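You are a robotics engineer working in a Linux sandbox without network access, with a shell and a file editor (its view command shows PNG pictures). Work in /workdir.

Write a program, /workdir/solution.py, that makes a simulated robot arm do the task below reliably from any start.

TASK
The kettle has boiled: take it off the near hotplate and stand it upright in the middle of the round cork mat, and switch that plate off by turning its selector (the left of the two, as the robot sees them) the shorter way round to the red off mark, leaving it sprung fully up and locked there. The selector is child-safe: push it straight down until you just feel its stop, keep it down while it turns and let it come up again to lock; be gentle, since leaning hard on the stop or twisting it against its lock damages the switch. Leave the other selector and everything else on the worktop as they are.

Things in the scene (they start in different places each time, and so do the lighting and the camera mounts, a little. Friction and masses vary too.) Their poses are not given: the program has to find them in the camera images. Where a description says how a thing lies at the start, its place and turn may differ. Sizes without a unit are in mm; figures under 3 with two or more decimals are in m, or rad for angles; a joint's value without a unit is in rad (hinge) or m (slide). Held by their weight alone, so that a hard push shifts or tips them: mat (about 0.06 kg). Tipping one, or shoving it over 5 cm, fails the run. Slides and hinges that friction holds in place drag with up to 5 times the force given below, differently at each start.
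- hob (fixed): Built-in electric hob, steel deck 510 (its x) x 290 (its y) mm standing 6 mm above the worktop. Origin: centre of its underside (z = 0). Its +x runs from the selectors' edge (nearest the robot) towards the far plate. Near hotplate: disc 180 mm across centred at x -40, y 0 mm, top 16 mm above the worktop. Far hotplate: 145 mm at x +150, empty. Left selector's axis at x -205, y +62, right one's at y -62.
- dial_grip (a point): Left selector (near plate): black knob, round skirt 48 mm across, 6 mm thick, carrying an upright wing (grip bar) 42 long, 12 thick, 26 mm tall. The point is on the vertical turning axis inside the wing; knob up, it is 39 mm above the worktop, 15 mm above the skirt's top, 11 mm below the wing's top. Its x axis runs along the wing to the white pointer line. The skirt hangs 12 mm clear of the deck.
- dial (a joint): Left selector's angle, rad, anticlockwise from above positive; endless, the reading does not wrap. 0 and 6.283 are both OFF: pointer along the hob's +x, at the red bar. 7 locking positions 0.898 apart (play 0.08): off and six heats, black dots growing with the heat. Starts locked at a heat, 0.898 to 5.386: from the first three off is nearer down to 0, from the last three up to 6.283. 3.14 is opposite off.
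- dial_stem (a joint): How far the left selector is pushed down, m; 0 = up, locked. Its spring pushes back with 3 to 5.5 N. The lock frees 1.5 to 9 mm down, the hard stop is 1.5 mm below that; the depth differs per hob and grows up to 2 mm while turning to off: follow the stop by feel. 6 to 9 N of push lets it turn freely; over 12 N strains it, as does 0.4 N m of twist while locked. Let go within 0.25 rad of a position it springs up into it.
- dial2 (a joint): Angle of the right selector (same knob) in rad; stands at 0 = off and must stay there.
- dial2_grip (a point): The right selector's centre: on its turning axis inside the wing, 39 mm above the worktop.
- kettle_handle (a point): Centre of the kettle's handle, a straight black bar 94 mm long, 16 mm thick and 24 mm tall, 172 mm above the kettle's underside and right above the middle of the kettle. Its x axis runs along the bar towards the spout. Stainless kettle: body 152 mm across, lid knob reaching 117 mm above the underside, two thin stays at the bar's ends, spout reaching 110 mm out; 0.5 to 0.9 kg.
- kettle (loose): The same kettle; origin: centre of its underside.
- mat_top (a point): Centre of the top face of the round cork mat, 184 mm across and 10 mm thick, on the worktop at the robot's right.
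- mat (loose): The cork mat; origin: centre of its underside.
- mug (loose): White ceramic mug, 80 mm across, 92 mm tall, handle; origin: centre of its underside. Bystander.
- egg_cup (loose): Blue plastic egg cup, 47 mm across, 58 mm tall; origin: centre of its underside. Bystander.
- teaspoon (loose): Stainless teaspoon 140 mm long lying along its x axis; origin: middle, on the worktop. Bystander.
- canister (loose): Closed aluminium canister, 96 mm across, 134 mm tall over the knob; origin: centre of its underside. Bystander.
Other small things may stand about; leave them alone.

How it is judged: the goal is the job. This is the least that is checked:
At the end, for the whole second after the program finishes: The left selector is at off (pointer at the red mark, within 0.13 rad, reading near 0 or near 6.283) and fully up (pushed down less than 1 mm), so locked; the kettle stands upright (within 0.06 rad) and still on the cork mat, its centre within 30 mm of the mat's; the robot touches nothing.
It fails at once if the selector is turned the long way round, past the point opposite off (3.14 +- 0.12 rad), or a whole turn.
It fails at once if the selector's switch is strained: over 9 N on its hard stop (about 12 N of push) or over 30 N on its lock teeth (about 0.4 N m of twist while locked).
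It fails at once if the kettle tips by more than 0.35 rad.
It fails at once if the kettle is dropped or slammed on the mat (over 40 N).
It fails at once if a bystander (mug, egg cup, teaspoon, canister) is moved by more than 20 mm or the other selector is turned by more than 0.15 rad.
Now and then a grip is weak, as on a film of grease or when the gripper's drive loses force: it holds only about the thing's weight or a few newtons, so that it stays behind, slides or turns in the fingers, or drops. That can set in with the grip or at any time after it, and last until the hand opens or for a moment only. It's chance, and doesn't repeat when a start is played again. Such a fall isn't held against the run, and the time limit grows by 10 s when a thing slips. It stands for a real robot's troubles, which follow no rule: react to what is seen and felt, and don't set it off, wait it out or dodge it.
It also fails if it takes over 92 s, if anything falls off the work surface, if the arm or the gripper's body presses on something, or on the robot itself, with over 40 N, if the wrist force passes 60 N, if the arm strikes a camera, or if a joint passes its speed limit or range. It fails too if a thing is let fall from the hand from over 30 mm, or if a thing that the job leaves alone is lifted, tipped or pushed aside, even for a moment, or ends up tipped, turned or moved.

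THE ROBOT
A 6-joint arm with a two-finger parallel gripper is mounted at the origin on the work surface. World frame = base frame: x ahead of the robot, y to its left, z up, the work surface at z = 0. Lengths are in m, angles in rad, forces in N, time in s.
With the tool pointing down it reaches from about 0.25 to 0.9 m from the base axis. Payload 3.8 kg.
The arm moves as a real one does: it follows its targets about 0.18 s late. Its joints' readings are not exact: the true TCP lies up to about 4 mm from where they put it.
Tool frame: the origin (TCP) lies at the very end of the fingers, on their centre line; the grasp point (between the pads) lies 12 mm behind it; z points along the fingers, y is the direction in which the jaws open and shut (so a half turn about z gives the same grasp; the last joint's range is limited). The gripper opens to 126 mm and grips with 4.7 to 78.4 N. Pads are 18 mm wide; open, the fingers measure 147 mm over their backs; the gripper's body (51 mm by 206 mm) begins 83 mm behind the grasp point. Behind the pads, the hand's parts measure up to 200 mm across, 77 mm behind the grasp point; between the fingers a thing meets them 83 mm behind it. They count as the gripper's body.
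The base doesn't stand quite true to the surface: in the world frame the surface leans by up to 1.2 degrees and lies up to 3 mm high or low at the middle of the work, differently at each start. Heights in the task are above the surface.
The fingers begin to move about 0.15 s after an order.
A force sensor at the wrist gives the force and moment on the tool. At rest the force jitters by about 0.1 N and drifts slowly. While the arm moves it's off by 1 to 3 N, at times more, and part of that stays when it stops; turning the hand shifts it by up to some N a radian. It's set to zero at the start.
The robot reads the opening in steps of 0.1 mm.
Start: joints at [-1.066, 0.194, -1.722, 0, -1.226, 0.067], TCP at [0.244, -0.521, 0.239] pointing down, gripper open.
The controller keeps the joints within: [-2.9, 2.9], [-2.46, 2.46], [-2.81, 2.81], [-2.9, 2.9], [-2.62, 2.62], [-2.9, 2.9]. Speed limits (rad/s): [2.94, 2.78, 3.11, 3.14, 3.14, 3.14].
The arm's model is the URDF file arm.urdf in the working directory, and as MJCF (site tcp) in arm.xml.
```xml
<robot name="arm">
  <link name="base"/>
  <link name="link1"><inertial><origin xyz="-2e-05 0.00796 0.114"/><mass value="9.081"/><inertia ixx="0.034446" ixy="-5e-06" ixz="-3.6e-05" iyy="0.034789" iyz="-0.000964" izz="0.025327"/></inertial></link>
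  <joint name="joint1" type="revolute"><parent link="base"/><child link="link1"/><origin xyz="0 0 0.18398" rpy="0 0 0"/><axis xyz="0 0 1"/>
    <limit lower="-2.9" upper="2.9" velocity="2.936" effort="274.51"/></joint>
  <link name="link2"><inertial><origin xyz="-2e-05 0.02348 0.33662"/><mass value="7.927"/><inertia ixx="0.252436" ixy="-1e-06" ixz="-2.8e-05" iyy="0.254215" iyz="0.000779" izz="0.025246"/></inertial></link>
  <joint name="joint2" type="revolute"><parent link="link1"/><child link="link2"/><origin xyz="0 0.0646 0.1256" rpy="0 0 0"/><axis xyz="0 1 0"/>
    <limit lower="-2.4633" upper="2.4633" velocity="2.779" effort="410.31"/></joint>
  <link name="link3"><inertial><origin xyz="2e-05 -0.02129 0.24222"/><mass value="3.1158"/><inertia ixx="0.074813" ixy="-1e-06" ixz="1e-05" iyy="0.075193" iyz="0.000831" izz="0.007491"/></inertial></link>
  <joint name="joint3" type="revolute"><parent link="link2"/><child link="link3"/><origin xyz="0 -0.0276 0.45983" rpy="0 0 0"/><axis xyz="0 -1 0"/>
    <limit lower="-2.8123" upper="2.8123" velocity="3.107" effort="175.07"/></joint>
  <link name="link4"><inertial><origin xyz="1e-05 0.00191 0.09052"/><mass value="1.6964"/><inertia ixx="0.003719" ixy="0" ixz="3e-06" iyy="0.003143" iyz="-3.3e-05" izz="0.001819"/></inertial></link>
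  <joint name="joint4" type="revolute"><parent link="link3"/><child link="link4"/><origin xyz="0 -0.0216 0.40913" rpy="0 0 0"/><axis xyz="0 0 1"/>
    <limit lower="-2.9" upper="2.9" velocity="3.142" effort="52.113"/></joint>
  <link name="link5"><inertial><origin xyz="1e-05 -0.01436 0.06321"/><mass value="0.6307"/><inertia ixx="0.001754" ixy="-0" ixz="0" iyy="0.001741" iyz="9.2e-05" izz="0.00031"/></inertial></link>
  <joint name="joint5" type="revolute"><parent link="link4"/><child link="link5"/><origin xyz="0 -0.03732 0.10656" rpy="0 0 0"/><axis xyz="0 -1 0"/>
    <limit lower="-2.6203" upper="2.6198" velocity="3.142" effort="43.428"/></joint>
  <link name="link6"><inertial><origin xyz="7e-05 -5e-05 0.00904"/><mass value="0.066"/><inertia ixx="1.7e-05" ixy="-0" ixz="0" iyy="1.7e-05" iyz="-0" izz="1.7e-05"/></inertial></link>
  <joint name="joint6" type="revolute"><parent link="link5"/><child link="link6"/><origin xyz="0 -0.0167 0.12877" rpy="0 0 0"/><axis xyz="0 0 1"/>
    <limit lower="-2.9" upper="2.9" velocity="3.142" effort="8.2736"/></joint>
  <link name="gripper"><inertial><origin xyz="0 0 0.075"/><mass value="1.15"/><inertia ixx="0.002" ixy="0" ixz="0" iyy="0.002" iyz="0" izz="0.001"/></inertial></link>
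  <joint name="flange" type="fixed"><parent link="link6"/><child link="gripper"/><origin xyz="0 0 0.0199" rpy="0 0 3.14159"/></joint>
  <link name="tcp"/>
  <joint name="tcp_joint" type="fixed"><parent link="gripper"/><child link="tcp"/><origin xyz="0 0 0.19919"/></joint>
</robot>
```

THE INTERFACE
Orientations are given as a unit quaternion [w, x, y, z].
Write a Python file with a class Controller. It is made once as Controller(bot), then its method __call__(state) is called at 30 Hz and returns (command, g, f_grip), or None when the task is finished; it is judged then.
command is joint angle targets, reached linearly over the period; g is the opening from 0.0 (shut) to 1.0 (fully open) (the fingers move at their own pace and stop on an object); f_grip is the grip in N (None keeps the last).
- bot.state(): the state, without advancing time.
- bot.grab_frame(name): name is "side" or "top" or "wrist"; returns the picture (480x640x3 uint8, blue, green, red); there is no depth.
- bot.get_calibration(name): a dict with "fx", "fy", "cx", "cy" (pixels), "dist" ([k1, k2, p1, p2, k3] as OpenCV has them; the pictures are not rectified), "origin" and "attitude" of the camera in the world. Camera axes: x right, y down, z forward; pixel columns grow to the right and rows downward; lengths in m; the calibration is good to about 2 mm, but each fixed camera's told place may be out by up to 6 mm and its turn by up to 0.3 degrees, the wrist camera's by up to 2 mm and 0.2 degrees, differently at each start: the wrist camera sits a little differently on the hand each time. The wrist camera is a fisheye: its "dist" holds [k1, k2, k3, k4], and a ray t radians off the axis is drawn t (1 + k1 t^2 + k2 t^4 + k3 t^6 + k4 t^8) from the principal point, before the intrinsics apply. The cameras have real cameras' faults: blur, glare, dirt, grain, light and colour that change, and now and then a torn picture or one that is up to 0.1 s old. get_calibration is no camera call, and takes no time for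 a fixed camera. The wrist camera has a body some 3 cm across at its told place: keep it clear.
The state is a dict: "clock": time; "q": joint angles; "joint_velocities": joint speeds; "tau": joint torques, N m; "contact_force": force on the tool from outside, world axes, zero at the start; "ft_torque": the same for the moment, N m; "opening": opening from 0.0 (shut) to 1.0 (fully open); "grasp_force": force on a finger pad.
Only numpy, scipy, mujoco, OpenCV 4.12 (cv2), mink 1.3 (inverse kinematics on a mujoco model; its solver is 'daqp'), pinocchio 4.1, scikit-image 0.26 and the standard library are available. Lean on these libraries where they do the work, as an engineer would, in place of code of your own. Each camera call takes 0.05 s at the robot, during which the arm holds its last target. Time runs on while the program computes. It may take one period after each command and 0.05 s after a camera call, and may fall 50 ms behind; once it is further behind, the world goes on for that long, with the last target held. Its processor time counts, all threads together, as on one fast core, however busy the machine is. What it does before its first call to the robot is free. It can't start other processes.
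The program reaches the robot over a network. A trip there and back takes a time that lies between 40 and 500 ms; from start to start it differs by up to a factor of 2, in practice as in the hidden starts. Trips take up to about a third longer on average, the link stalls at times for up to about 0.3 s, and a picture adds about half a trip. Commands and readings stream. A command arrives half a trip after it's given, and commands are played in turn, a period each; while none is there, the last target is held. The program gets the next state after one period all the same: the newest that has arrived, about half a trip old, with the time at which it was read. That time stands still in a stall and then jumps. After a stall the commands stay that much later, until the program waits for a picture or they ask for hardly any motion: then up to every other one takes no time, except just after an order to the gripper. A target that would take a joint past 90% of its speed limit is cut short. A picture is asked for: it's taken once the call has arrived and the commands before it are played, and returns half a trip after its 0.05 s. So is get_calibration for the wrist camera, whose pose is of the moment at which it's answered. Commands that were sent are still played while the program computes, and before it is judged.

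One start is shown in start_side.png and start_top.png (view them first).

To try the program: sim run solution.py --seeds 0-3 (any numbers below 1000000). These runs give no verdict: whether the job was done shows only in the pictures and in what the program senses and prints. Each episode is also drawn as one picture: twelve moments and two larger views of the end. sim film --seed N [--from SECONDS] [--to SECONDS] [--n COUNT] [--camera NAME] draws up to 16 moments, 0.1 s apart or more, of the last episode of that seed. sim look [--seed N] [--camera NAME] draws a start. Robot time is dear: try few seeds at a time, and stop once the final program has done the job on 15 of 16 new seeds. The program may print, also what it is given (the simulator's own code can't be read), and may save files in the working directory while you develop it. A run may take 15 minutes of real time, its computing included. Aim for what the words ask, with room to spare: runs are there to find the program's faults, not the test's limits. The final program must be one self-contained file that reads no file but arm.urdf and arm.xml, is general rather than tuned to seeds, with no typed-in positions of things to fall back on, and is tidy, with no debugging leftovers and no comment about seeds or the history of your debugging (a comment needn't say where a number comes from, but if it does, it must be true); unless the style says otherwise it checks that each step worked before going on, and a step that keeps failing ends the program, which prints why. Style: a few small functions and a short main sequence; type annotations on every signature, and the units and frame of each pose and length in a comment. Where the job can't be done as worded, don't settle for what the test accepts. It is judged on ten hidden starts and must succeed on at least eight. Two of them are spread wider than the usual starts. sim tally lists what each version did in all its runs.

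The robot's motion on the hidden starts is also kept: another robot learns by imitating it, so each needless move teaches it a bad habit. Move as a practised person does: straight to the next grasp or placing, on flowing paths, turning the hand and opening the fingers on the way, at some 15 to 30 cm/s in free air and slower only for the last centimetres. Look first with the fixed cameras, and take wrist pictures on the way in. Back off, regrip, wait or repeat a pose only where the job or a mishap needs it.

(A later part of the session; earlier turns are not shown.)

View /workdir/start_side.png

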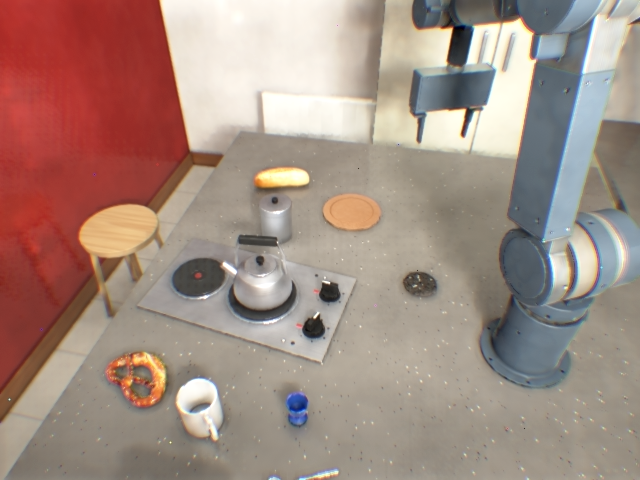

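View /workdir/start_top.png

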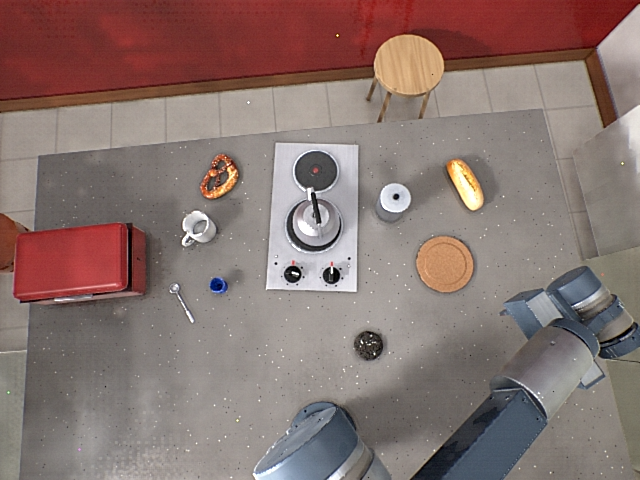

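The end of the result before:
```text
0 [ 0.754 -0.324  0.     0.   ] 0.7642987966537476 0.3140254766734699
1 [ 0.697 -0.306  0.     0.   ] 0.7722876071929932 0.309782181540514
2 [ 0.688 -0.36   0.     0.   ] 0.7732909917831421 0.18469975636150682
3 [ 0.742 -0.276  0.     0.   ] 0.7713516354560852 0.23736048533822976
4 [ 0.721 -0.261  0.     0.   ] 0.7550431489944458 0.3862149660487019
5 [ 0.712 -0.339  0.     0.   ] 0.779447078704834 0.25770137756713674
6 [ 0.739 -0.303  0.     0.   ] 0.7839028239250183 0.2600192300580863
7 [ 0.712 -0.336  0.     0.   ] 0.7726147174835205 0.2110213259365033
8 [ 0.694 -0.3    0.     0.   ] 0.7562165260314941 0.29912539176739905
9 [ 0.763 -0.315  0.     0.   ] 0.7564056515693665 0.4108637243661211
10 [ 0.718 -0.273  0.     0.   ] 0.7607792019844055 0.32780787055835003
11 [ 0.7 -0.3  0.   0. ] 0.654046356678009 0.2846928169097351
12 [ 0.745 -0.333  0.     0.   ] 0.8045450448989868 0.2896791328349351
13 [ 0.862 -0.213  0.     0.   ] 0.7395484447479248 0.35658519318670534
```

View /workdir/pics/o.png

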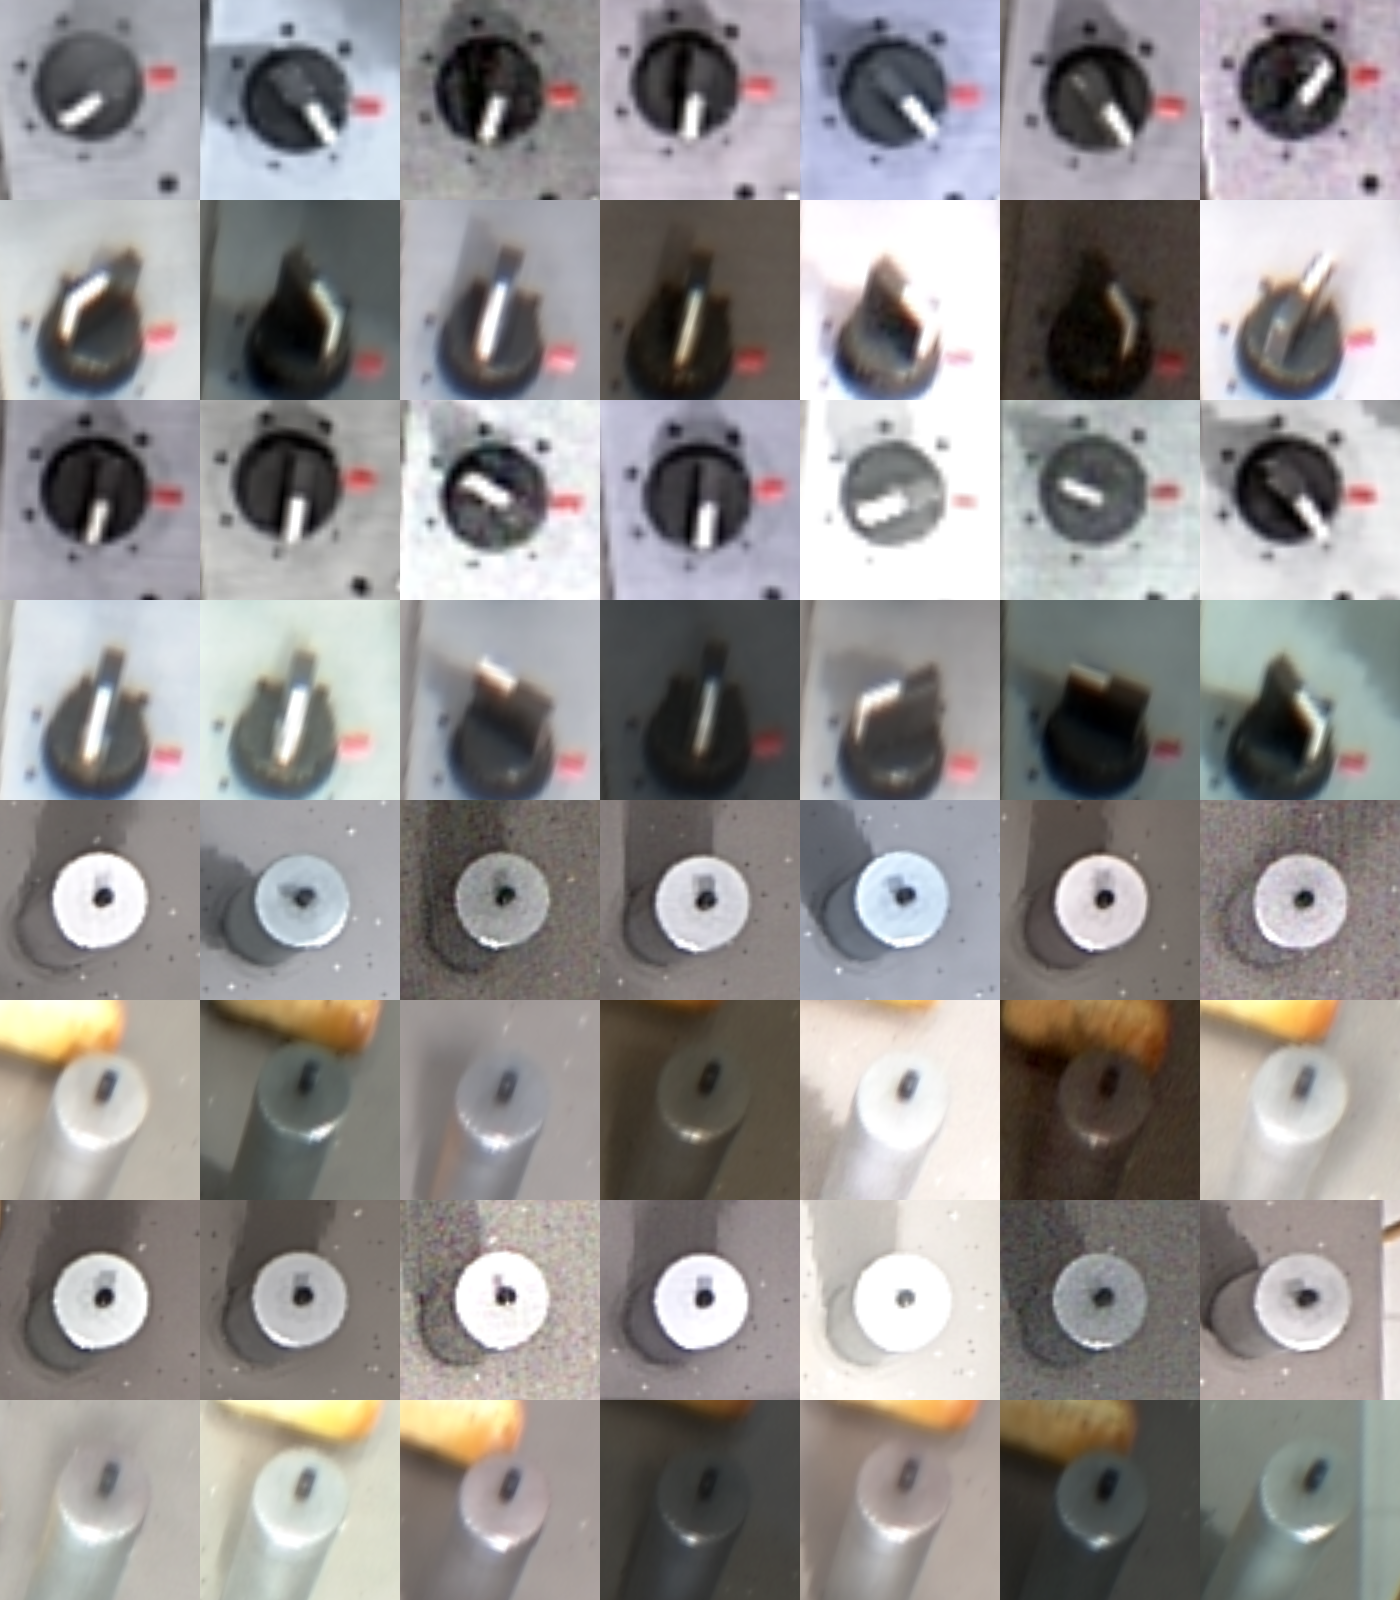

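```bash
cd /workdir; mkdir -p log; cat > proto_body.py <<'E'

import pickle, os
from scipy.interpolate import BSpline
DT=1/30
POINTER=[np.array([[x,y,.05] for x in (.002,.020) for y in (-.0025,.0025)])]
def wrap(a): return (a+np.pi)%(2*np.pi)-np.pi
class Controller:
    def __init__(s,bot):
        s.bot=bot
        s.model=mujoco.MjModel.from_xml_path('arm.xml'); s.data=mujoco.MjData(s.model)
        s.conf=mink.Configuration(s.model); s.task=mink.FrameTask('tcp','site',1.,1.)
        s.state=bot.state(); s.conf.update(s.state['q'])
        p,R=s.fk(s.state['q']); s.pose=np.r_[p,np.arctan2(R[1,0],R[0,0])]
        s.g=1.; s.f=20.; s.log=[]; s.pics=[]; s.tag=''
        s.gen=s.main()
    def fk(s,q):
        s.data.qpos[:]=q; mujoco.mj_kinematics(s.model,s.data)
        return s.data.site_xpos[0].copy(), s.data.site_xmat[0].reshape(3,3).copy()
    def __call__(s,state):
        s.state=state
        try: next(s.gen)
        except StopIteration:
            pickle.dump((s.log,s.pics),open(f'/workdir/log/r{len(os.listdir("/workdir/log"))}.pkl','wb')); return None
        c,n=np.cos(s.pose[3]),np.sin(s.pose[3])
        s.task.set_target(mink.SE3.from_rotation_and_translation(mink.SO3.from_matrix(np.array([[c,n,0],[n,-c,0],[0,0,-1.]])),s.pose[:3]))
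        for _ in range(2): s.conf.integrate_inplace(mink.solve_ik(s.conf,[s.task],1.,'daqp',1e-8),1.)
        p,R=s.fk(state['q'])
        s.log.append(dict(state,tag=s.tag,cmd=s.pose.copy(),p=np.r_[p,np.arctan2(R[1,0],R[0,0])],g=s.g))
        return s.conf.q,s.g,s.f
    def move(s,*pts,speed=.25):
        P=np.array([s.pose,*pts]); k=min(2,len(P)-1)
        sp=BSpline(np.r_[[0]*k,np.linspace(0,1,len(P)-k+1),[1]*k],P,k)(np.linspace(0,1,200))
        arc=np.r_[0,np.cumsum(np.linalg.norm(np.diff(sp,axis=0)*[1,1,1,.15],axis=1))]
        n=int((arc[-1]/speed+.5)/DT); t=np.arange(1,n+1)/n
        v=np.sin(np.pi/2*np.clip(np.minimum(t,1-t+1/n)*n*DT/.5,0,1))**2
        for a in np.cumsum(v)/v.sum()*arc[-1]:
            s.pose=np.array([np.interp(a,arc,sp[:,i]) for i in range(4)]); yield
    def wait(s,t):
        for _ in range(round(t/DT)): yield
    def look(s,n):
        im=s.bot.grab_frame(n); cal=s.bot.get_calibration(n); s.pics.append((s.tag,n,im,cal,s.bot.state()))
        return make_view(im,cal)
    def F(s): return s.state['contact_force']
    def main(s):
        raw=[s.look('top'),s.look('side')]; s.look('wrist')
        V=[darkness(v) for v in raw]
        hob,_=search(V[:1],HOB,np.array([.6,0,0]),.3,np.arange(-.8,.81,.05),.005)
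        hs=[refine([v],HOB,search([v],HOB,hob[:3],.03,[hob[3]],.003)[0],[.05,.05,1e-5,.1])[0] for v in V]
        hob=(hs[0]+hs[1])/2; hob[3]=hs[0][3]
        for v,r,h in zip(V,raw,hs): v.origin=r.origin=v.origin+(hob-h)[:3]
        han,_=search(V,HANDLE,place(hob,[-.04,0,.188]),.05,np.arange(-1.57,1.57,.08),.003)
        han,_=refine(V,HANDLE,han,[.01,.01,.001,.2],(3,2))
        mat,_=search([warmth(v) for v in raw],MAT,np.array([.5,-.35,.01]),.35,[0],.005)
        knob=place(hob,[-.205,.062,0])
        pt,sc=search([replace(V[0],image=-V[0].image)],POINTER,knob,.004,hob[3]+np.arange(1,7)*2*np.pi/7,.001)
        th=wrap(pt[3]-hob[3]); print(hob,han,mat,th,sc)
        s.tag='tokettle'; s.g=.55
        yield from s.move(han+[0,0,.05,0]); yield from s.wait(.3)
        w=darkness(s.look('wrist'))
        h2,sc=search([w],HANDLE,han[:3],.02,han[3]+np.arange(-2,3)*.05,.0015)
        h2,q=refine([w],HANDLE,h2,[.01,.01,.001,.2],(3,2)); print(h2-han,sc,q)
        s.tag='down'
        yield from s.move(h2-[0,0,.016,0],speed=.15)
        s.tag='grip'; s.g=0; s.f=60
        yield from s.wait(1.2); F0=s.F().copy()
        s.tag='carry'; a=s.pose.copy(); b=np.r_[mat[:2],a[2]-.006+.015,a[3]]
        yield from s.move(a+[0,0,.16,0],b+[0,0,.15,0],b); yield from s.wait(.5)
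        s.tag='place'; F1=s.F()[2]
        while s.F()[2]<F1+3 and s.pose[2]>b[2]-.04:
            s.pose[2]-=.006*DT; yield
        yield from s.wait(.7)
        s.tag='open'; s.g=.5; yield from s.wait(.8)
        s.tag='todial'; a=s.pose.copy()
        yaw=hob[3]+th
        if abs(yaw-.2)>2.8: yaw=wrap(yaw+np.pi)
        b=np.r_[knob[:2],.075,yaw]
        yield from s.move(a+[0,0,.09,0],np.r_[b[:2],.26,b[3]],b); yield from s.wait(.4)
        w=darkness(s.look('wrist'))
        KN=[disc(0,0,.024,.018,.024)]
        k2,sc=search([w],KN,knob,.02,[0],.001)
        k2,q=refine([w],KN,k2,[.01,.01,.0001,.2],(3,2)); print(k2[:3]-knob,sc,q)
        s.tag='down2'; s.g=.2
        yield from s.move(np.r_[k2[:2],.034,yaw],speed=.1); yield from s.wait(.4)
        s.look('wrist')
        s.tag='grip2'; s.g=0; F1=s.F()[2]; s.f=15; yield from s.wait(1)
        s.tag='push'
        while s.F()[2]<F1+7 and s.pose[2]>.005:
            s.pose[2]-=.003*DT; yield
        s.tag='hold'; yield from s.wait(1)
        s.tag='up'; s.g=.3; yield from s.wait(.6)
        yield from s.move(s.pose+[0,0,.06,0]); yield from s.wait(.5)
        s.tag='spin'
        yield from s.move(s.pose-[0,0,0,th],speed=.1); yield from s.wait(.7)
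        s.look('wrist')
E
cat vis.py proto_body.py > proto.py; sim run proto.py --seeds 0-1
cat > pl.py <<'E'
import pickle,sys,numpy as np
np.set_printoptions(precision=2,suppress=True,linewidth=200,floatmode='fixed')
L,P=pickle.load(open(sys.argv[1],'rb')); step=int(sys.argv[2]); tags=sys.argv[3:]
for i,l in enumerate(L):
    if (not tags or l['tag'] in tags) and i%step==0: print('%.2f'%l['clock'],l['tag'],l['cmd']*[1e3,1e3,1e3,1],(l['p']-l['cmd'])*[1e3,1e3,1e3,1],l['contact_force'],l['ft_torque'],'%.1f %.1f'%(l['opening']*126,l['grasp_force']))
E
python pl.py log/r0.pkl 5; ls pics
```

```text
seed 0: ran (33.56 s, 0.26 s of it while the program computed)
  peaks (forces smoothed over 0.04 s; joint_speed as a share of its limit): {'wrist_N': 21.31, 'joint_speed': 0.23}
  printed:
    [ 6.77533905e-01 -1.20598375e-02 -2.58050398e-08 -1.53718362e-01] [ 0.64636346 -0.00388957  0.19156697  0.17857124] [ 0.44 -0.32  0.01  0.  ] 2.6927937030769655 0.8390493988990784
    [-5.99504488e-03 -6.24818756e-03  4.29326190e-05  5.97624004e-03] 0.5967215299606323 0.8873239436619719
    [-7.37602518e-03 -5.67332128e-03 -1.12273726e-06] 0.5661885738372803 0.38
seed 1: ran (31.57 s, 0.25 s of it while the program computed)
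  peaks (forces smoothed over 0.04 s; joint_speed as a share of its limit): {'wrist_N': 15.46, 'joint_speed': 0.21}
  printed:
    [ 6.86103897e-01 -2.69806028e-03 -4.06376727e-08  1.05996559e-01] [ 0.64002335 -0.01644604  0.19390305  0.46684386] [ 0.395 -0.375  0.01   0.   ] 0.8975979010256552 0.7630710601806641
    [ 4.21929516e-03 -9.89639011e-03 -1.19153403e-05 -9.28837571e-03] 0.6966903805732727 0.7916666666666666
    [ 5.51084540e-03 -4.68181231e-03  1.79789686e-07] 0.6025197505950928 0.46
seed 0 drawn, picture: /workdir/pics/film_16_0.png
seed 1 drawn, picture: /workdir/pics/film_16_1.png
2 run
0.00 tokettle [ 243.44 -520.00  237.41   -1.13] [-0.05 -0.07 -0.00 -0.00] [0.00 0.00 0.00] [0.01 0.01 0.00] 126.0 0.0
1.33 tokettle [ 247.74 -514.54  237.48   -1.12] [-4.35 -5.52 -0.07 -0.02] [-0.06  0.09  0.07] [-0.00  0.01  0.00] 126.0 0.0
1.50 tokettle [ 263.22 -494.89  237.73   -1.05] [-19.83 -25.17  -0.27  -0.08] [-0.08 -0.13 -0.41] [0.01 0.00 0.00] 123.4 0.0
1.67 tokettle [ 286.40 -465.46  238.11   -0.96] [-40.94 -50.81   0.20  -0.16] [-0.98 -0.13 -0.23] [-0.06  0.05 -0.00] 90.7 0.0
1.83 tokettle [ 310.29 -435.12  238.50   -0.86] [-50.76 -63.35  -0.80  -0.20] [-0.37 -0.10  1.01] [-0.04  0.05 -0.01] 70.2 0.0
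2.00 tokettle [ 334.19 -404.78  238.89   -0.77] [-52.24 -65.53  -0.63  -0.21] [ 0.27  0.38 -0.31] [-0.00 -0.00  0.01] 69.3 0.0
2.17 tokettle [ 358.08 -374.44  239.28   -0.67] [-52.27 -65.73  -0.38  -0.21] [ 0.91  0.93 -0.83] [0.00 0.00 0.00] 69.3 0.0
2.33 tokettle [ 381.97 -344.10  239.68   -0.57] [-52.34 -65.77  -0.33  -0.21] [0.57 0.27 0.37] [ 0.01 -0.01  0.01] 69.3 0.0
2.50 tokettle [ 405.87 -313.77  240.07   -0.48] [-52.43 -65.81  -0.31  -0.21] [ 0.77  0.97 -0.05] [ 0.00 -0.01  0.01] 69.3 0.0
2.67 tokettle [ 429.76 -283.43  240.46   -0.38] [-52.48 -65.89  -0.28  -0.21] [0.39 0.73 1.12] [-0.00  0.00 -0.01] 69.3 0.0
2.83 tokettle [ 453.65 -253.09  240.85   -0.28] [-52.39 -66.04  -0.25  -0.21] [0.50 0.72 0.30] [ 0.00 -0.00  0.01] 69.3 0.0
3.00 tokettle [ 477.55 -222.75  241.24   -0.19] [-53.51 -65.46  -0.61  -0.21] [-0.34  0.31 -0.12] [ 0.01 -0.01  0.01] 69.3 0.0
3.17 tokettle [ 501.44 -192.41  241.63   -0.09] [-55.44 -64.67   0.01  -0.21] [0.03 0.94 0.29] [0.00 0.02 0.02] 69.3 0.0
3.33 tokettle [ 525.33 -162.07  242.02    0.00] [-54.63 -65.27   0.76  -0.21] [-0.41  0.90 -0.98] [0.01 0.01 0.02] 69.3 0.0
3.50 tokettle [ 549.23 -131.73  242.42    0.10] [-53.88 -65.69   0.75  -0.21] [ 0.07  1.27 -0.56] [0.01 0.02 0.02] 69.3 0.0
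3.67 tokettle [ 573.12 -101.39  242.81    0.20] [-53.52 -65.87   0.93  -0.21] [-0.15  1.26 -0.52] [-0.01  0.02  0.02] 69.3 0.0
3.83 tokettle [597.01 -71.06 243.20   0.29] [-53.57 -65.91   1.10  -0.21] [ 0.14  1.19 -0.27] [ 0.00 -0.00  0.03] 69.3 0.0
4.00 tokettle [620.19 -41.62 243.58   0.39] [-52.89 -65.03   1.32  -0.21] [ 0.14  1.69 -0.82] [ 0.01 -0.00  0.04] 69.3 0.0
4.17 tokettle [635.67 -21.97 243.83   0.45] [-44.50 -54.36   1.67  -0.17] [0.05 1.42 0.02] [0.01 0.00 0.02] 69.3 0.0
4.33 tokettle [639.97 -16.51 243.90   0.47] [-25.59 -30.34   2.16  -0.10] [0.43 1.22 0.69] [ 0.03 -0.03  0.02] 69.3 0.0
4.50 tokettle [640.02 -16.45 243.90   0.47] [-7.92 -8.75  1.65 -0.03] [1.08 2.32 0.89] [ 0.07 -0.06  0.02] 69.3 0.0
4.67 tokettle [640.02 -16.45 243.90   0.47] [-1.26 -0.94 -0.05 -0.00] [ 0.62  1.64 -0.32] [ 0.04 -0.02  0.02] 69.3 0.0
5.28 down [640.19 -16.85 241.24   0.47] [-0.26 -0.05  2.65 -0.00] [0.58 1.63 0.56] [ 0.00 -0.02  0.03] 69.3 0.0
5.44 down [641.02 -18.79 228.27   0.46] [-1.04  2.07 15.59  0.00] [0.33 1.40 0.55] [ 0.01 -0.02  0.01] 69.3 0.0
5.61 down [642.43 -22.09 206.23   0.46] [-2.54  5.75 36.54  0.01] [-0.08  1.67  0.23] [ 0.02 -0.00  0.02] 69.3 0.0
5.78 down [643.67 -24.99 186.90   0.46] [-0.08  8.78 47.06  0.01] [0.35 1.91 0.63] [ 0.01 -0.02  0.02] 69.3 0.0
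5.94 down [644.20 -26.24 178.60   0.46] [-1.61  8.44 31.91  0.01] [-0.07  1.48 -0.32] [0.03 0.00 0.02] 69.3 0.0
6.11 grip [644.24 -26.34 177.89   0.46] [-1.52  3.52 11.61  0.00] [-0.04  1.97 -0.70] [0.00 0.01 0.02] 69.3 0.0
6.28 grip [644.24 -26.34 177.89   0.46] [-0.65  0.65  1.82  0.00] [ 0.07  1.36 -0.28] [ 0.00 -0.00  0.02] 69.3 0.0
6.44 grip [644.24 -26.34 177.89   0.46] [0.17 0.09 0.58 0.00] [ 0.19  1.65 -0.05] [ 0.00 -0.00  0.03] 63.1 0.0
6.61 grip [644.24 -26.34 177.89   0.46] [0.26 0.08 0.44 0.00] [ 0.42  1.57 -0.09] [ 0.02 -0.00  0.02] 28.4 0.0
6.78 grip [644.24 -26.34 177.89   0.46] [0.28 0.05 0.38 0.00] [ 0.85 -0.54  0.90] [-0.31 -0.03  0.00] 15.7 60.0
6.94 grip [644.24 -26.34 177.89   0.46] [0.28 0.05 0.38 0.00] [ 0.93 -0.39  0.75] [-0.32 -0.03  0.02] 15.7 60.0
7.11 grip [644.24 -26.34 177.89   0.46] [0.28 0.05 0.38 0.00] [ 0.85 -0.35  0.93] [-0.33 -0.02  0.00] 15.7 60.0
7.28 carry [644.24 -26.34 177.98   0.46] [0.28 0.05 0.29 0.00] [ 0.86 -0.65  0.73] [-0.32 -0.02  0.01] 15.7 60.0
7.44 carry [644.17 -26.45 185.41   0.46] [ 0.35  0.15 -7.14  0.00] [ 0.70 -0.67  1.23] [-0.35 -0.03  0.01] 15.7 60.0
7.61 carry [642.65 -28.57 211.99   0.46] [  1.82   2.25 -33.74   0.00] [ 1.80 -1.46  5.17] [-0.53 -0.27  0.01] 15.7 60.0
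7.78 carry [635.84 -38.09 250.14   0.46] [  7.67  11.80 -71.59   0.00] [ 6.02  0.67 -0.09] [-0.15 -1.52 -0.01] 15.7 60.0
7.94 carry [622.27 -57.08 283.95   0.46] [ 14.84  28.63 -86.80   0.00] [ 0.74  1.56 -7.99] [ 0.08 -0.00  0.02] 15.7 60.0
8.11 carry [603.18 -83.79 308.69   0.46] [ 32.44  47.47 -71.29   0.00] [ 0.92  2.45 -6.51] [ 0.12 -0.14  0.03] 15.7 60.0
8.28 carry [ 581.03 -114.77  324.38    0.46] [ 42.96  61.51 -52.19   0.00] [ 0.13  1.94 -6.46] [ 0.10 -0.06  0.02] 15.7 60.0
8.44 carry [ 557.60 -147.55  333.12    0.46] [ 49.77  68.55 -31.20   0.00] [-0.25  2.06 -7.51] [0.09 0.08 0.03] 15.7 60.0
8.61 carry [ 533.71 -180.97  336.90    0.46] [ 54.92  70.79 -12.36   0.00] [ 0.38  2.50 -7.03] [ 0.01 -0.01  0.03] 15.7 60.0
8.78 carry [ 509.72 -214.53  337.10    0.46] [54.90 71.85 -3.08  0.00] [ 0.33  1.30 -7.13] [0.01 0.06 0.02] 15.7 60.0
8.94 carry [ 485.79 -248.00  334.04    0.46] [54.90 71.94  4.77  0.00] [-0.52  1.58 -7.70] [0.01 0.05 0.03] 15.7 60.0
9.11 carry [ 462.20 -280.99  326.57    0.46] [54.10 71.42 13.22  0.00] [-0.20  0.85 -6.88] [-0.00  0.05  0.02] 15.7 60.0
9.27 carry [ 439.61 -312.60  312.86    0.46] [52.06 71.88 24.77  0.00] [ 0.32  1.74 -7.58] [-0.02  0.02  0.03] 15.7 60.0
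9.44 carry [ 419.52 -340.70  290.54    0.46] [46.80 65.53 40.34  0.00] [ 0.02  1.47 -6.06] [-0.04  0.01  0.02] 15.7 60.0
9.61 carry [ 404.57 -361.62  258.53    0.46] [39.07 54.56 60.72 -0.00] [-0.49  1.43 -6.82] [-0.04  0.07  0.02] 15.7 60.0
9.78 carry [ 396.82 -372.46  220.94    0.46] [26.63 36.36 81.86 -0.00] [-0.62  0.59 -5.38] [-0.07  0.11  0.02] 15.7 60.0
9.94 carry [ 395.08 -374.88  194.40    0.46] [12.68 16.03 78.66 -0.00] [-0.32  0.62 -7.24] [-0.12  0.16  0.02] 15.7 60.0
10.11 carry [ 395.00 -375.00  186.98    0.46] [ 3.23  3.19 49.37 -0.00] [-0.16  0.76 -6.93] [-0.12  0.12  0.02] 15.7 60.0
10.28 carry [ 395.00 -375.00  186.89    0.46] [-0.47 -0.53 19.83 -0.00] [-0.04  0.37 -7.80] [-0.03  0.17  0.02] 15.7 60.0
10.44 carry [ 395.00 -375.00  186.89    0.46] [-0.53 -0.73  5.32 -0.00] [ 0.24  1.55 -7.28] [0.03 0.07 0.03] 15.7 60.0
10.61 carry [ 395.00 -375.00  186.89    0.46] [-0.10 -1.08  2.23 -0.00] [ 0.66  1.51 -7.65] [-0.01  0.03  0.03] 15.7 60.0
10.78 place [ 395.00 -375.00  186.09    0.46] [-0.27 -0.95  1.97 -0.00] [ 0.19  1.34 -7.26] [0.01 0.05 0.03] 15.7 60.0
10.94 place [ 395.00 -375.00  185.09    0.46] [-0.52 -0.74  2.18 -0.00] [ 0.44  1.59 -7.07] [-0.00  0.06  0.02] 15.7 60.0
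11.11 place [ 395.00 -375.00  184.09    0.46] [-0.54 -0.72  2.32 -0.00] [ 0.44  1.68 -7.26] [0.00 0.04 0.02] 15.7 60.0
11.28 place [ 395.00 -375.00  183.09    0.46] [-0.64 -0.65  2.17 -0.00] [ 0.08  1.30 -7.32] [-0.01  0.05  0.02] 15.7 60.0
11.44 place [ 395.00 -375.00  182.09    0.46] [-0.63 -0.65  2.16 -0.00] [ 0.35  0.91 -7.24] [-0.00  0.05  0.02] 15.7 60.0
11.61 place [ 395.00 -375.00  181.09    0.46] [-0.35 -0.36  2.16 -0.00] [ 0.07  1.47 -7.34] [0.02 0.03 0.01] 15.7 60.0
11.78 place [ 395.00 -375.00  180.09    0.46] [0.04 0.05 2.16 0.00] [ 0.24  1.48 -7.60] [0.01 0.05 0.03] 15.7 60.0
11.94 place [ 395.00 -375.00  179.09    0.46] [0.07 0.08 2.16 0.00] [ 0.24  0.97 -7.18] [-0.01  0.04  0.01] 15.7 60.0
12.11 place [ 395.00 -375.00  178.09    0.46] [0.07 0.08 2.16 0.00] [ 0.17  0.98 -7.29] [-0.01  0.03 -0.00] 15.7 60.0
12.28 place [ 395.00 -375.00  177.09    0.46] [0.07 0.08 2.16 0.00] [ 0.17  1.36 -7.12] [0.01 0.03 0.02] 15.7 60.0
12.44 place [ 395.00 -375.00  176.09    0.46] [0.08 0.08 2.16 0.00] [ 0.14  1.11 -6.63] [0.01 0.03 0.02] 15.7 60.0
12.61 place [ 395.00 -375.00  175.09    0.46] [0.07 0.08 2.16 0.00] [ 0.04  1.77 -6.65] [0.01 0.04 0.03] 15.7 60.0
12.78 place [ 395.00 -375.00  174.29    0.46] [ 0.22 -0.05  2.10  0.00] [ 0.23  0.89 -3.02] [-0.05  0.04  0.02] 15.7 60.0
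12.94 place [ 395.00 -375.00  174.29    0.46] [ 0.54 -0.39  1.93  0.00] [-2.20 -0.69  5.25] [-0.17  0.75  0.04] 15.7 60.0
13.11 place [ 395.00 -375.00  174.29    0.46] [ 0.56 -0.44  1.90  0.00] [-5.10 -0.73 12.93] [-0.17  1.33  0.03] 15.7 60.1
13.28 place [ 395.00 -375.00  174.29    0.46] [ 0.55 -0.44  1.89  0.00] [-5.27 -0.92 12.76] [-0.16  1.33  0.03] 15.7 60.1
13.44 place [ 395.00 -375.00  174.29    0.46] [ 0.55 -0.44  1.89  0.00] [-5.14 -0.91 12.77] [-0.16  1.32  0.02] 15.7 60.1
13.61 open [ 395.00 -375.00  174.29    0.46] [ 0.55 -0.43  1.89  0.00] [-4.90 -0.79 12.83] [-0.17  1.34  0.03] 15.7 60.1
13.78 open [ 395.00 -375.00  174.29    0.46] [ 0.55 -0.44  1.89  0.00] [-5.06 -0.65 12.73] [-0.16  1.33  0.01] 15.7 60.1
13.94 open [ 395.00 -375.00  174.29    0.46] [ 0.42 -0.21  0.36  0.00] [ 0.04  1.61 -0.59] [0.01 0.02 0.02] 41.8 0.0
14.11 open [ 395.00 -375.00  174.29    0.46] [ 0.17 -0.02 -0.09  0.00] [0.31 1.39 0.22] [0.02 0.00 0.02] 62.1 0.0
14.28 todial [ 395.00 -375.00  174.38    0.46] [ 0.17 -0.02 -0.18  0.00] [0.34 1.63 0.01] [ 0.01 -0.01  0.03] 63.0 0.0
14.44 todial [ 395.07 -374.62  181.81    0.46] [ 0.10 -0.39 -7.62 -0.00] [ 0.18  1.47 -0.16] [ 0.02 -0.01  0.02] 63.0 0.0
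14.61 todial [ 396.66 -366.50  207.03    0.47] [ -1.49  -8.51 -32.84  -0.01] [0.11 1.51 0.22] [0.02 0.00 0.02] 63.0 0.0
14.78 todial [ 402.19 -338.28  233.85    0.51] [ -9.15 -34.94 -59.14  -0.05] [ 0.38  1.30 -1.89] [-0.01  0.04  0.03] 63.0 0.0
14.93 todial [ 409.43 -301.28  248.98    0.56] [-15.88 -65.47 -53.85  -0.09] [-0.22  0.17 -0.87] [-0.07  0.02  0.00] 63.0 0.0
15.11 todial [ 417.08 -262.20  257.02    0.61] [-14.54 -82.26 -27.54  -0.11] [-0.07  0.11  0.67] [-0.02  0.01  0.01] 63.0 0.0
15.28 todial [ 424.84 -222.53  260.94    0.66] [-11.99 -88.26 -10.00  -0.11] [-0.12  1.94  0.14] [-0.01 -0.01  0.02] 63.0 0.0
15.44 todial [ 432.64 -182.68  262.18    0.71] [-12.77 -88.72  -2.41  -0.11] [0.32 1.00 0.93] [0.01 0.01 0.01] 63.0 0.0
15.61 todial [ 440.44 -142.84  261.09    0.77] [-12.81 -88.69   3.47  -0.11] [-0.01  1.41 -0.46] [0.02 0.02 0.02] 63.0 0.0
15.78 todial [ 448.18 -103.32  255.85    0.82] [-12.73 -88.10  10.51  -0.11] [ 0.32  1.51 -1.44] [0.02 0.02 0.01] 63.0 0.0
15.94 todial [455.69 -64.93 244.87   0.87] [-12.72 -86.27  20.88  -0.11] [1.34 0.93 0.19] [ 0.00 -0.01  0.00] 63.0 0.0
16.10 todial [462.64 -29.41 226.28   0.92] [-14.79 -83.48  35.43  -0.11] [-1.38  1.02 -0.27] [0.02 0.06 0.03] 63.0 0.0
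16.27 todial [468.46   0.30 198.89   0.95] [-12.04 -72.59  55.50  -0.09] [0.60 2.58 0.48] [0.02 0.00 0.03] 63.0 0.0
16.44 todial [472.56  21.27 163.85   0.98] [ -8.29 -57.30  75.07  -0.07] [-0.24  2.35  0.64] [0.02 0.00 0.02] 63.0 0.0
16.61 todial [474.86  32.99 124.48   1.00] [ -4.08 -37.84  88.61  -0.05] [ 0.37  1.60 -0.03] [ 0.04 -0.01  0.02] 63.0 0.0
16.77 todial [475.62  36.87  90.81   1.00] [  0.12 -18.60  88.70  -0.02] [0.33 1.84 0.20] [0.04 0.00 0.01] 63.0 0.0
16.94 todial [475.69  37.26  76.24   1.00] [ 3.03 -5.09 64.70 -0.01] [0.52 1.91 0.94] [0.04 0.01 0.03] 63.0 0.0
17.11 todial [475.69  37.27  75.00   1.00] [ 3.31  0.44 30.63  0.00] [-0.02  2.04 -0.63] [ 0.02 -0.01  0.04] 63.0 0.0
17.27 todial [475.69  37.27  75.00   1.00] [ 2.76  1.23 10.34  0.00] [-0.12  1.33 -0.43] [ 0.01 -0.02  0.01] 63.0 0.0
17.44 todial [475.69  37.27  75.00   1.00] [1.31 0.99 3.28 0.00] [-0.13  1.66 -0.09] [0.01 0.00 0.02] 63.0 0.0
18.05 down2 [475.93  37.06  73.22   1.00] [-0.23  0.98  1.90  0.00] [-0.13  2.03  0.27] [ 0.01 -0.01  0.02] 63.0 0.0
18.22 down2 [477.10  36.07  64.55   1.00] [-1.42  1.97 10.47  0.00] [-0.09  1.84  0.49] [-0.00  0.01  0.03] 63.0 0.0
18.38 down2 [479.07  34.40  49.93   1.00] [-2.88  3.72 23.65  0.00] [-0.22  1.90  0.69] [ 0.00 -0.00  0.02] 35.0 0.0
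18.55 down2 [480.63  33.07  38.28   1.00] [-3.22  3.87 27.85 -0.00] [-0.26  1.62  0.72] [ 0.01 -0.00  0.02] 25.5 0.0
18.72 down2 [481.18  32.60  34.17   1.00] [-2.53  2.22 18.01 -0.00] [ 0.03  0.82 -0.21] [ 0.01 -0.01  0.02] 25.2 0.0
18.88 down2 [481.21  32.58  34.00   1.00] [-1.63  0.55  5.60 -0.00] [-0.06  1.24  0.05] [ 0.01 -0.00  0.01] 25.2 0.0
19.05 down2 [481.21  32.58  34.00   1.00] [-0.64 -0.03  0.56 -0.00] [ 0.06  1.73 -0.51] [0.00 0.00 0.01] 25.2 0.0
19.22 grip2 [481.21  32.58  34.00   1.00] [ 0.03  0.02  0.23 -0.00] [0.01 1.30 0.04] [ 0.01 -0.01  0.02] 25.2 0.0
19.82 grip2 [481.21  32.58  34.00   1.00] [ 0.15  0.04  0.23 -0.00] [0.00 1.50 0.08] [ 0.02 -0.01  0.01] 25.2 0.0
19.98 grip2 [481.21  32.58  34.00   1.00] [ 0.16  0.04  0.23 -0.00] [0.06 1.56 0.12] [ 0.01 -0.00  0.02] 23.6 0.0
20.16 grip2 [481.21  32.58  34.00   1.00] [ 1.57 -0.49  0.39  0.00] [ 4.15 -2.74  2.00] [-0.94 -0.83  0.04] 11.9 15.0
20.32 grip2 [481.21  32.58  34.00   1.00] [ 1.57 -0.49  0.39  0.00] [ 4.16 -2.83  2.13] [-0.92 -0.81  0.04] 11.9 15.0
20.49 grip2 [481.21  32.58  34.00   1.00] [ 1.57 -0.49  0.39  0.00] [ 4.28 -2.82  2.10] [-0.91 -0.82  0.04] 11.9 15.0
20.66 push [481.21  32.58  33.90   1.00] [ 1.57 -0.49  0.49  0.00] [ 4.19 -3.13  1.99] [-0.92 -0.81  0.04] 11.9 15.0
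20.82 push [481.21  32.58  33.40   1.00] [ 1.57 -0.49  0.99  0.00] [ 4.25 -2.82  2.05] [-0.91 -0.81  0.05] 11.9 15.0
20.99 push [481.21  32.58  32.90   1.00] [ 1.57 -0.49  1.49  0.00] [ 4.33 -2.99  1.81] [-0.91 -0.81  0.04] 11.9 15.0
21.16 push [481.21  32.58  32.40   1.00] [ 1.51 -0.50  1.36  0.00] [ 5.89 -3.02  2.64] [-0.85 -1.17  0.05] 11.9 15.0
21.32 push [481.21  32.58  31.90   1.00] [ 1.52 -0.50  1.42  0.00] [ 5.39 -2.97  3.29] [-0.86 -1.09  0.05] 11.9 15.0
21.49 push [481.21  32.58  31.40   1.00] [ 1.53 -0.49  1.45  0.00] [ 4.81 -2.75  3.26] [-0.87 -0.98  0.06] 11.9 15.0
21.65 push [481.21  32.58  30.90   1.00] [ 1.54 -0.49  1.52  0.00] [ 4.56 -2.73  3.51] [-0.87 -0.90  0.04] 11.9 15.0
21.82 push [481.21  32.58  30.40   1.00] [ 1.56 -0.49  1.55  0.00] [ 4.23 -2.69  3.82] [-0.88 -0.78  0.04] 11.9 15.0
21.99 push [481.21  32.58  29.90   1.00] [ 1.57 -0.49  1.59  0.00] [ 3.43 -3.05  3.63] [-0.90 -0.67  0.05] 11.9 15.0
22.16 push [481.21  32.58  29.40   1.00] [ 1.58 -0.48  1.64  0.00] [ 3.22 -2.93  3.70] [-0.90 -0.56  0.04] 11.9 15.0
22.32 push [481.21  32.58  28.90   1.00] [ 1.59 -0.48  1.69  0.00] [ 2.69 -2.92  3.59] [-0.91 -0.46  0.03] 11.9 15.0
22.49 push [481.21  32.58  28.40   1.00] [ 1.60 -0.48  1.73  0.00] [ 2.25 -3.11  4.42] [-0.91 -0.37  0.04] 11.9 15.0
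22.66 push [481.21  32.58  27.90   1.00] [ 1.55 -0.49  1.63  0.00] [ 3.27 -2.79  4.38] [-0.88 -0.60  0.03] 11.9 15.0
22.82 push [481.21  32.58  27.40   1.00] [ 1.54 -0.49  1.63  0.00] [ 3.46 -2.84  4.37] [-0.87 -0.58  0.03] 11.9 15.0
22.99 push [481.21  32.58  26.90   1.00] [ 1.54 -0.49  1.63  0.00] [ 3.30 -2.58  4.58] [-0.84 -0.57  0.04] 11.9 15.0
23.16 push [481.21  32.58  26.40   1.00] [ 1.53 -0.49  1.63  0.00] [ 3.20 -2.73  4.82] [-0.86 -0.57  0.04] 11.9 15.0
23.32 push [481.21  32.58  25.90   1.00] [ 1.53 -0.49  1.64  0.00] [ 2.88 -2.68  4.65] [-0.85 -0.55  0.05] 11.9 15.0
23.49 push [481.21  32.58  25.40   1.00] [ 1.52 -0.49  1.64  0.00] [ 3.19 -2.82  4.86] [-0.84 -0.54  0.04] 11.9 15.0
23.66 push [481.21  32.58  24.90   1.00] [ 1.51 -0.49  1.65  0.00] [ 3.08 -2.89  4.81] [-0.85 -0.52  0.05] 11.9 15.0
23.82 push [481.21  32.58  24.40   1.00] [ 1.51 -0.49  1.65  0.00] [ 3.60 -2.94  4.95] [-0.83 -0.52  0.04] 11.9 15.0
23.99 push [481.21  32.58  23.90   1.00] [ 1.50 -0.49  1.65  0.00] [ 3.06 -2.32  4.82] [-0.83 -0.50  0.05] 11.9 15.0
24.16 push [481.21  32.58  23.40   1.00] [ 1.50 -0.49  1.66  0.00] [ 2.61 -2.77  5.17] [-0.82 -0.49  0.03] 11.9 15.0
24.32 push [481.21  32.58  22.90   1.00] [ 1.51 -0.49  1.67  0.00] [ 2.79 -2.78  5.84] [-0.92 -0.49  0.05] 11.9 15.0
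24.49 hold [481.21  32.58  22.80   1.00] [ 1.54 -0.49  1.42  0.00] [ 1.98 -3.46  9.60] [-1.07 -0.29  0.04] 11.9 15.0
24.66 hold [481.21  32.58  22.80   1.00] [ 1.56 -0.50  1.15  0.00] [ 1.10 -4.18 12.76] [-1.21 -0.17  0.03] 11.9 15.0
24.82 hold [481.21  32.58  22.80   1.00] [ 1.57 -0.50  1.04  0.00] [ 0.92 -4.28 14.14] [-1.26 -0.11  0.02] 11.9 15.0
24.98 hold [481.21  32.58  22.80   1.00] [ 1.58 -0.49  1.04  0.00] [ 0.77 -4.30 14.08] [-1.25 -0.09  0.02] 11.9 15.0
25.16 hold [481.21  32.58  22.80   1.00] [ 1.58 -0.50  1.04  0.00] [ 0.86 -4.41 14.13] [-1.25 -0.09  0.02] 11.9 15.0
25.32 hold [481.21  32.58  22.80   1.00] [ 1.58 -0.50  1.03  0.00] [ 1.10 -4.49 14.18] [-1.25 -0.08  0.03] 11.9 15.0
25.49 up [481.21  32.58  22.80   1.00] [ 1.57 -0.50  1.03  0.00] [ 0.79 -4.42 14.05] [-1.25 -0.10  0.02] 11.9 15.0
25.66 up [481.21  32.58  22.80   1.00] [ 1.58 -0.50  1.04  0.00] [ 0.71 -4.42 14.26] [-1.24 -0.08  0.03] 11.9 15.0
25.82 up [481.21  32.58  22.80   1.00] [ 1.06 -0.52  0.44  0.00] [2.43 0.41 4.06] [-0.25 -0.44  0.02] 30.5 1.8
25.99 up [481.21  32.58  22.88   1.00] [ 0.59 -0.60  0.03  0.00] [2.71 0.06 3.66] [-0.30 -0.48  0.03] 37.5 1.8
26.16 up [481.21  32.58  29.38   1.00] [ 0.45 -0.61 -6.55  0.00] [2.40 0.01 3.41] [-0.29 -0.46  0.04] 37.8 1.8
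26.32 up [481.21  32.58  52.80   1.00] [  0.37  -0.62 -30.00   0.00] [2.64 0.38 3.56] [-0.27 -0.44  0.04] 37.8 1.8
26.49 up [481.21  32.58  76.22   1.00] [ -1.68  -0.92 -51.97   0.00] [1.41 1.52 0.63] [-0.11 -0.35  0.02] 37.8 1.2
26.66 up [481.21  32.58  82.72   1.00] [ -6.74  -1.68 -39.76   0.00] [-0.25  1.62 -0.37] [0.00 0.02 0.02] 37.8 0.0
26.82 up [481.21  32.58  82.80   1.00] [ -2.93  -1.13 -13.67   0.00] [-0.96  1.87  0.94] [ 0.02 -0.01  0.02] 37.8 0.0
26.99 up [481.21  32.58  82.80   1.00] [-0.24 -0.74 -2.01  0.00] [0.20 2.17 0.54] [ 0.01 -0.02  0.02] 37.8 0.0
27.16 up [481.21  32.58  82.80   1.00] [-1.01 -0.45 -1.25 -0.00] [ 0.12  1.56 -0.28] [0.02 0.00 0.01] 37.8 0.0
27.32 spin [481.21  32.58  82.80   1.00] [-0.70 -0.38 -0.93  0.01] [ 0.04  1.55 -0.29] [0.00 0.00 0.02] 37.8 0.0
27.49 spin [481.21  32.58  82.80   0.95] [-0.42 -0.34 -0.73  0.06] [-0.23  1.72 -0.38] [-0.00  0.00  0.01] 37.8 0.0
27.66 spin [481.21  32.58  82.80   0.85] [-0.02 -0.27  0.00  0.15] [-0.19  1.37 -0.08] [ 0.01 -0.02  0.01] 37.8 0.0
27.82 spin [481.21  32.58  82.80   0.74] [ 0.07 -0.26  0.14  0.21] [-0.19  1.63  0.22] [0.01 0.00 0.03] 37.8 0.0
27.98 spin [481.21  32.58  82.80   0.63] [ 0.08 -0.26  0.13  0.24] [ 0.30  1.46 -0.22] [ 0.01 -0.00  0.03] 37.8 0.0
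28.16 spin [481.21  32.58  82.80   0.52] [ 0.07 -0.26  0.13  0.24] [ 0.08  2.07 -0.12] [0.00 0.00 0.03] 37.8 0.0
28.32 spin [481.21  32.58  82.80   0.41] [ 0.07 -0.26  0.13  0.24] [ 0.61  0.89 -0.07] [-0.00 -0.01  0.02] 37.8 0.0
28.49 spin [481.21  32.58  82.80   0.30] [ 0.07 -0.26  0.13  0.24] [0.92 1.25 0.31] [ 0.02 -0.02  0.02] 37.8 0.0
28.66 spin [481.21  32.58  82.80   0.20] [ 0.08 -0.26  0.13  0.24] [ 0.49  1.14 -0.12] [-0.00  0.01  0.02] 37.8 0.0
28.82 spin [481.21  32.58  82.80   0.13] [ 0.08 -0.26  0.13  0.20] [ 0.17  1.75 -0.22] [ 0.01 -0.01  0.03] 37.8 0.0
28.99 spin [481.21  32.58  82.80   0.11] [ 0.08 -0.26  0.14  0.11] [0.60 1.41 0.54] [ 0.01 -0.01  0.03] 37.8 0.0
29.15 spin [481.21  32.58  82.80   0.11] [ 0.08 -0.26  0.14  0.04] [ 0.72  1.39 -0.11] [ 0.00 -0.00  0.02] 37.8 0.0
29.32 spin [481.21  32.58  82.80   0.11] [ 0.08 -0.26  0.13  0.01] [-0.14  0.71 -0.20] [-0.00  0.00  0.00] 37.8 0.0
29.49 spin [481.21  32.58  82.80   0.11] [ 0.08 -0.26  0.13  0.00] [0.38 1.04 0.09] [ 0.01 -0.02  0.01] 37.8 0.0
29.66 spin [481.21  32.58  82.80   0.11] [ 0.08 -0.26  0.14 -0.00] [0.56 1.13 0.24] [0.00 0.00 0.03] 37.8 0.0
all_side.png
all_top.png
film_16_0.png
film_16_1.png
look_1.png
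look_2.png
o.png
```

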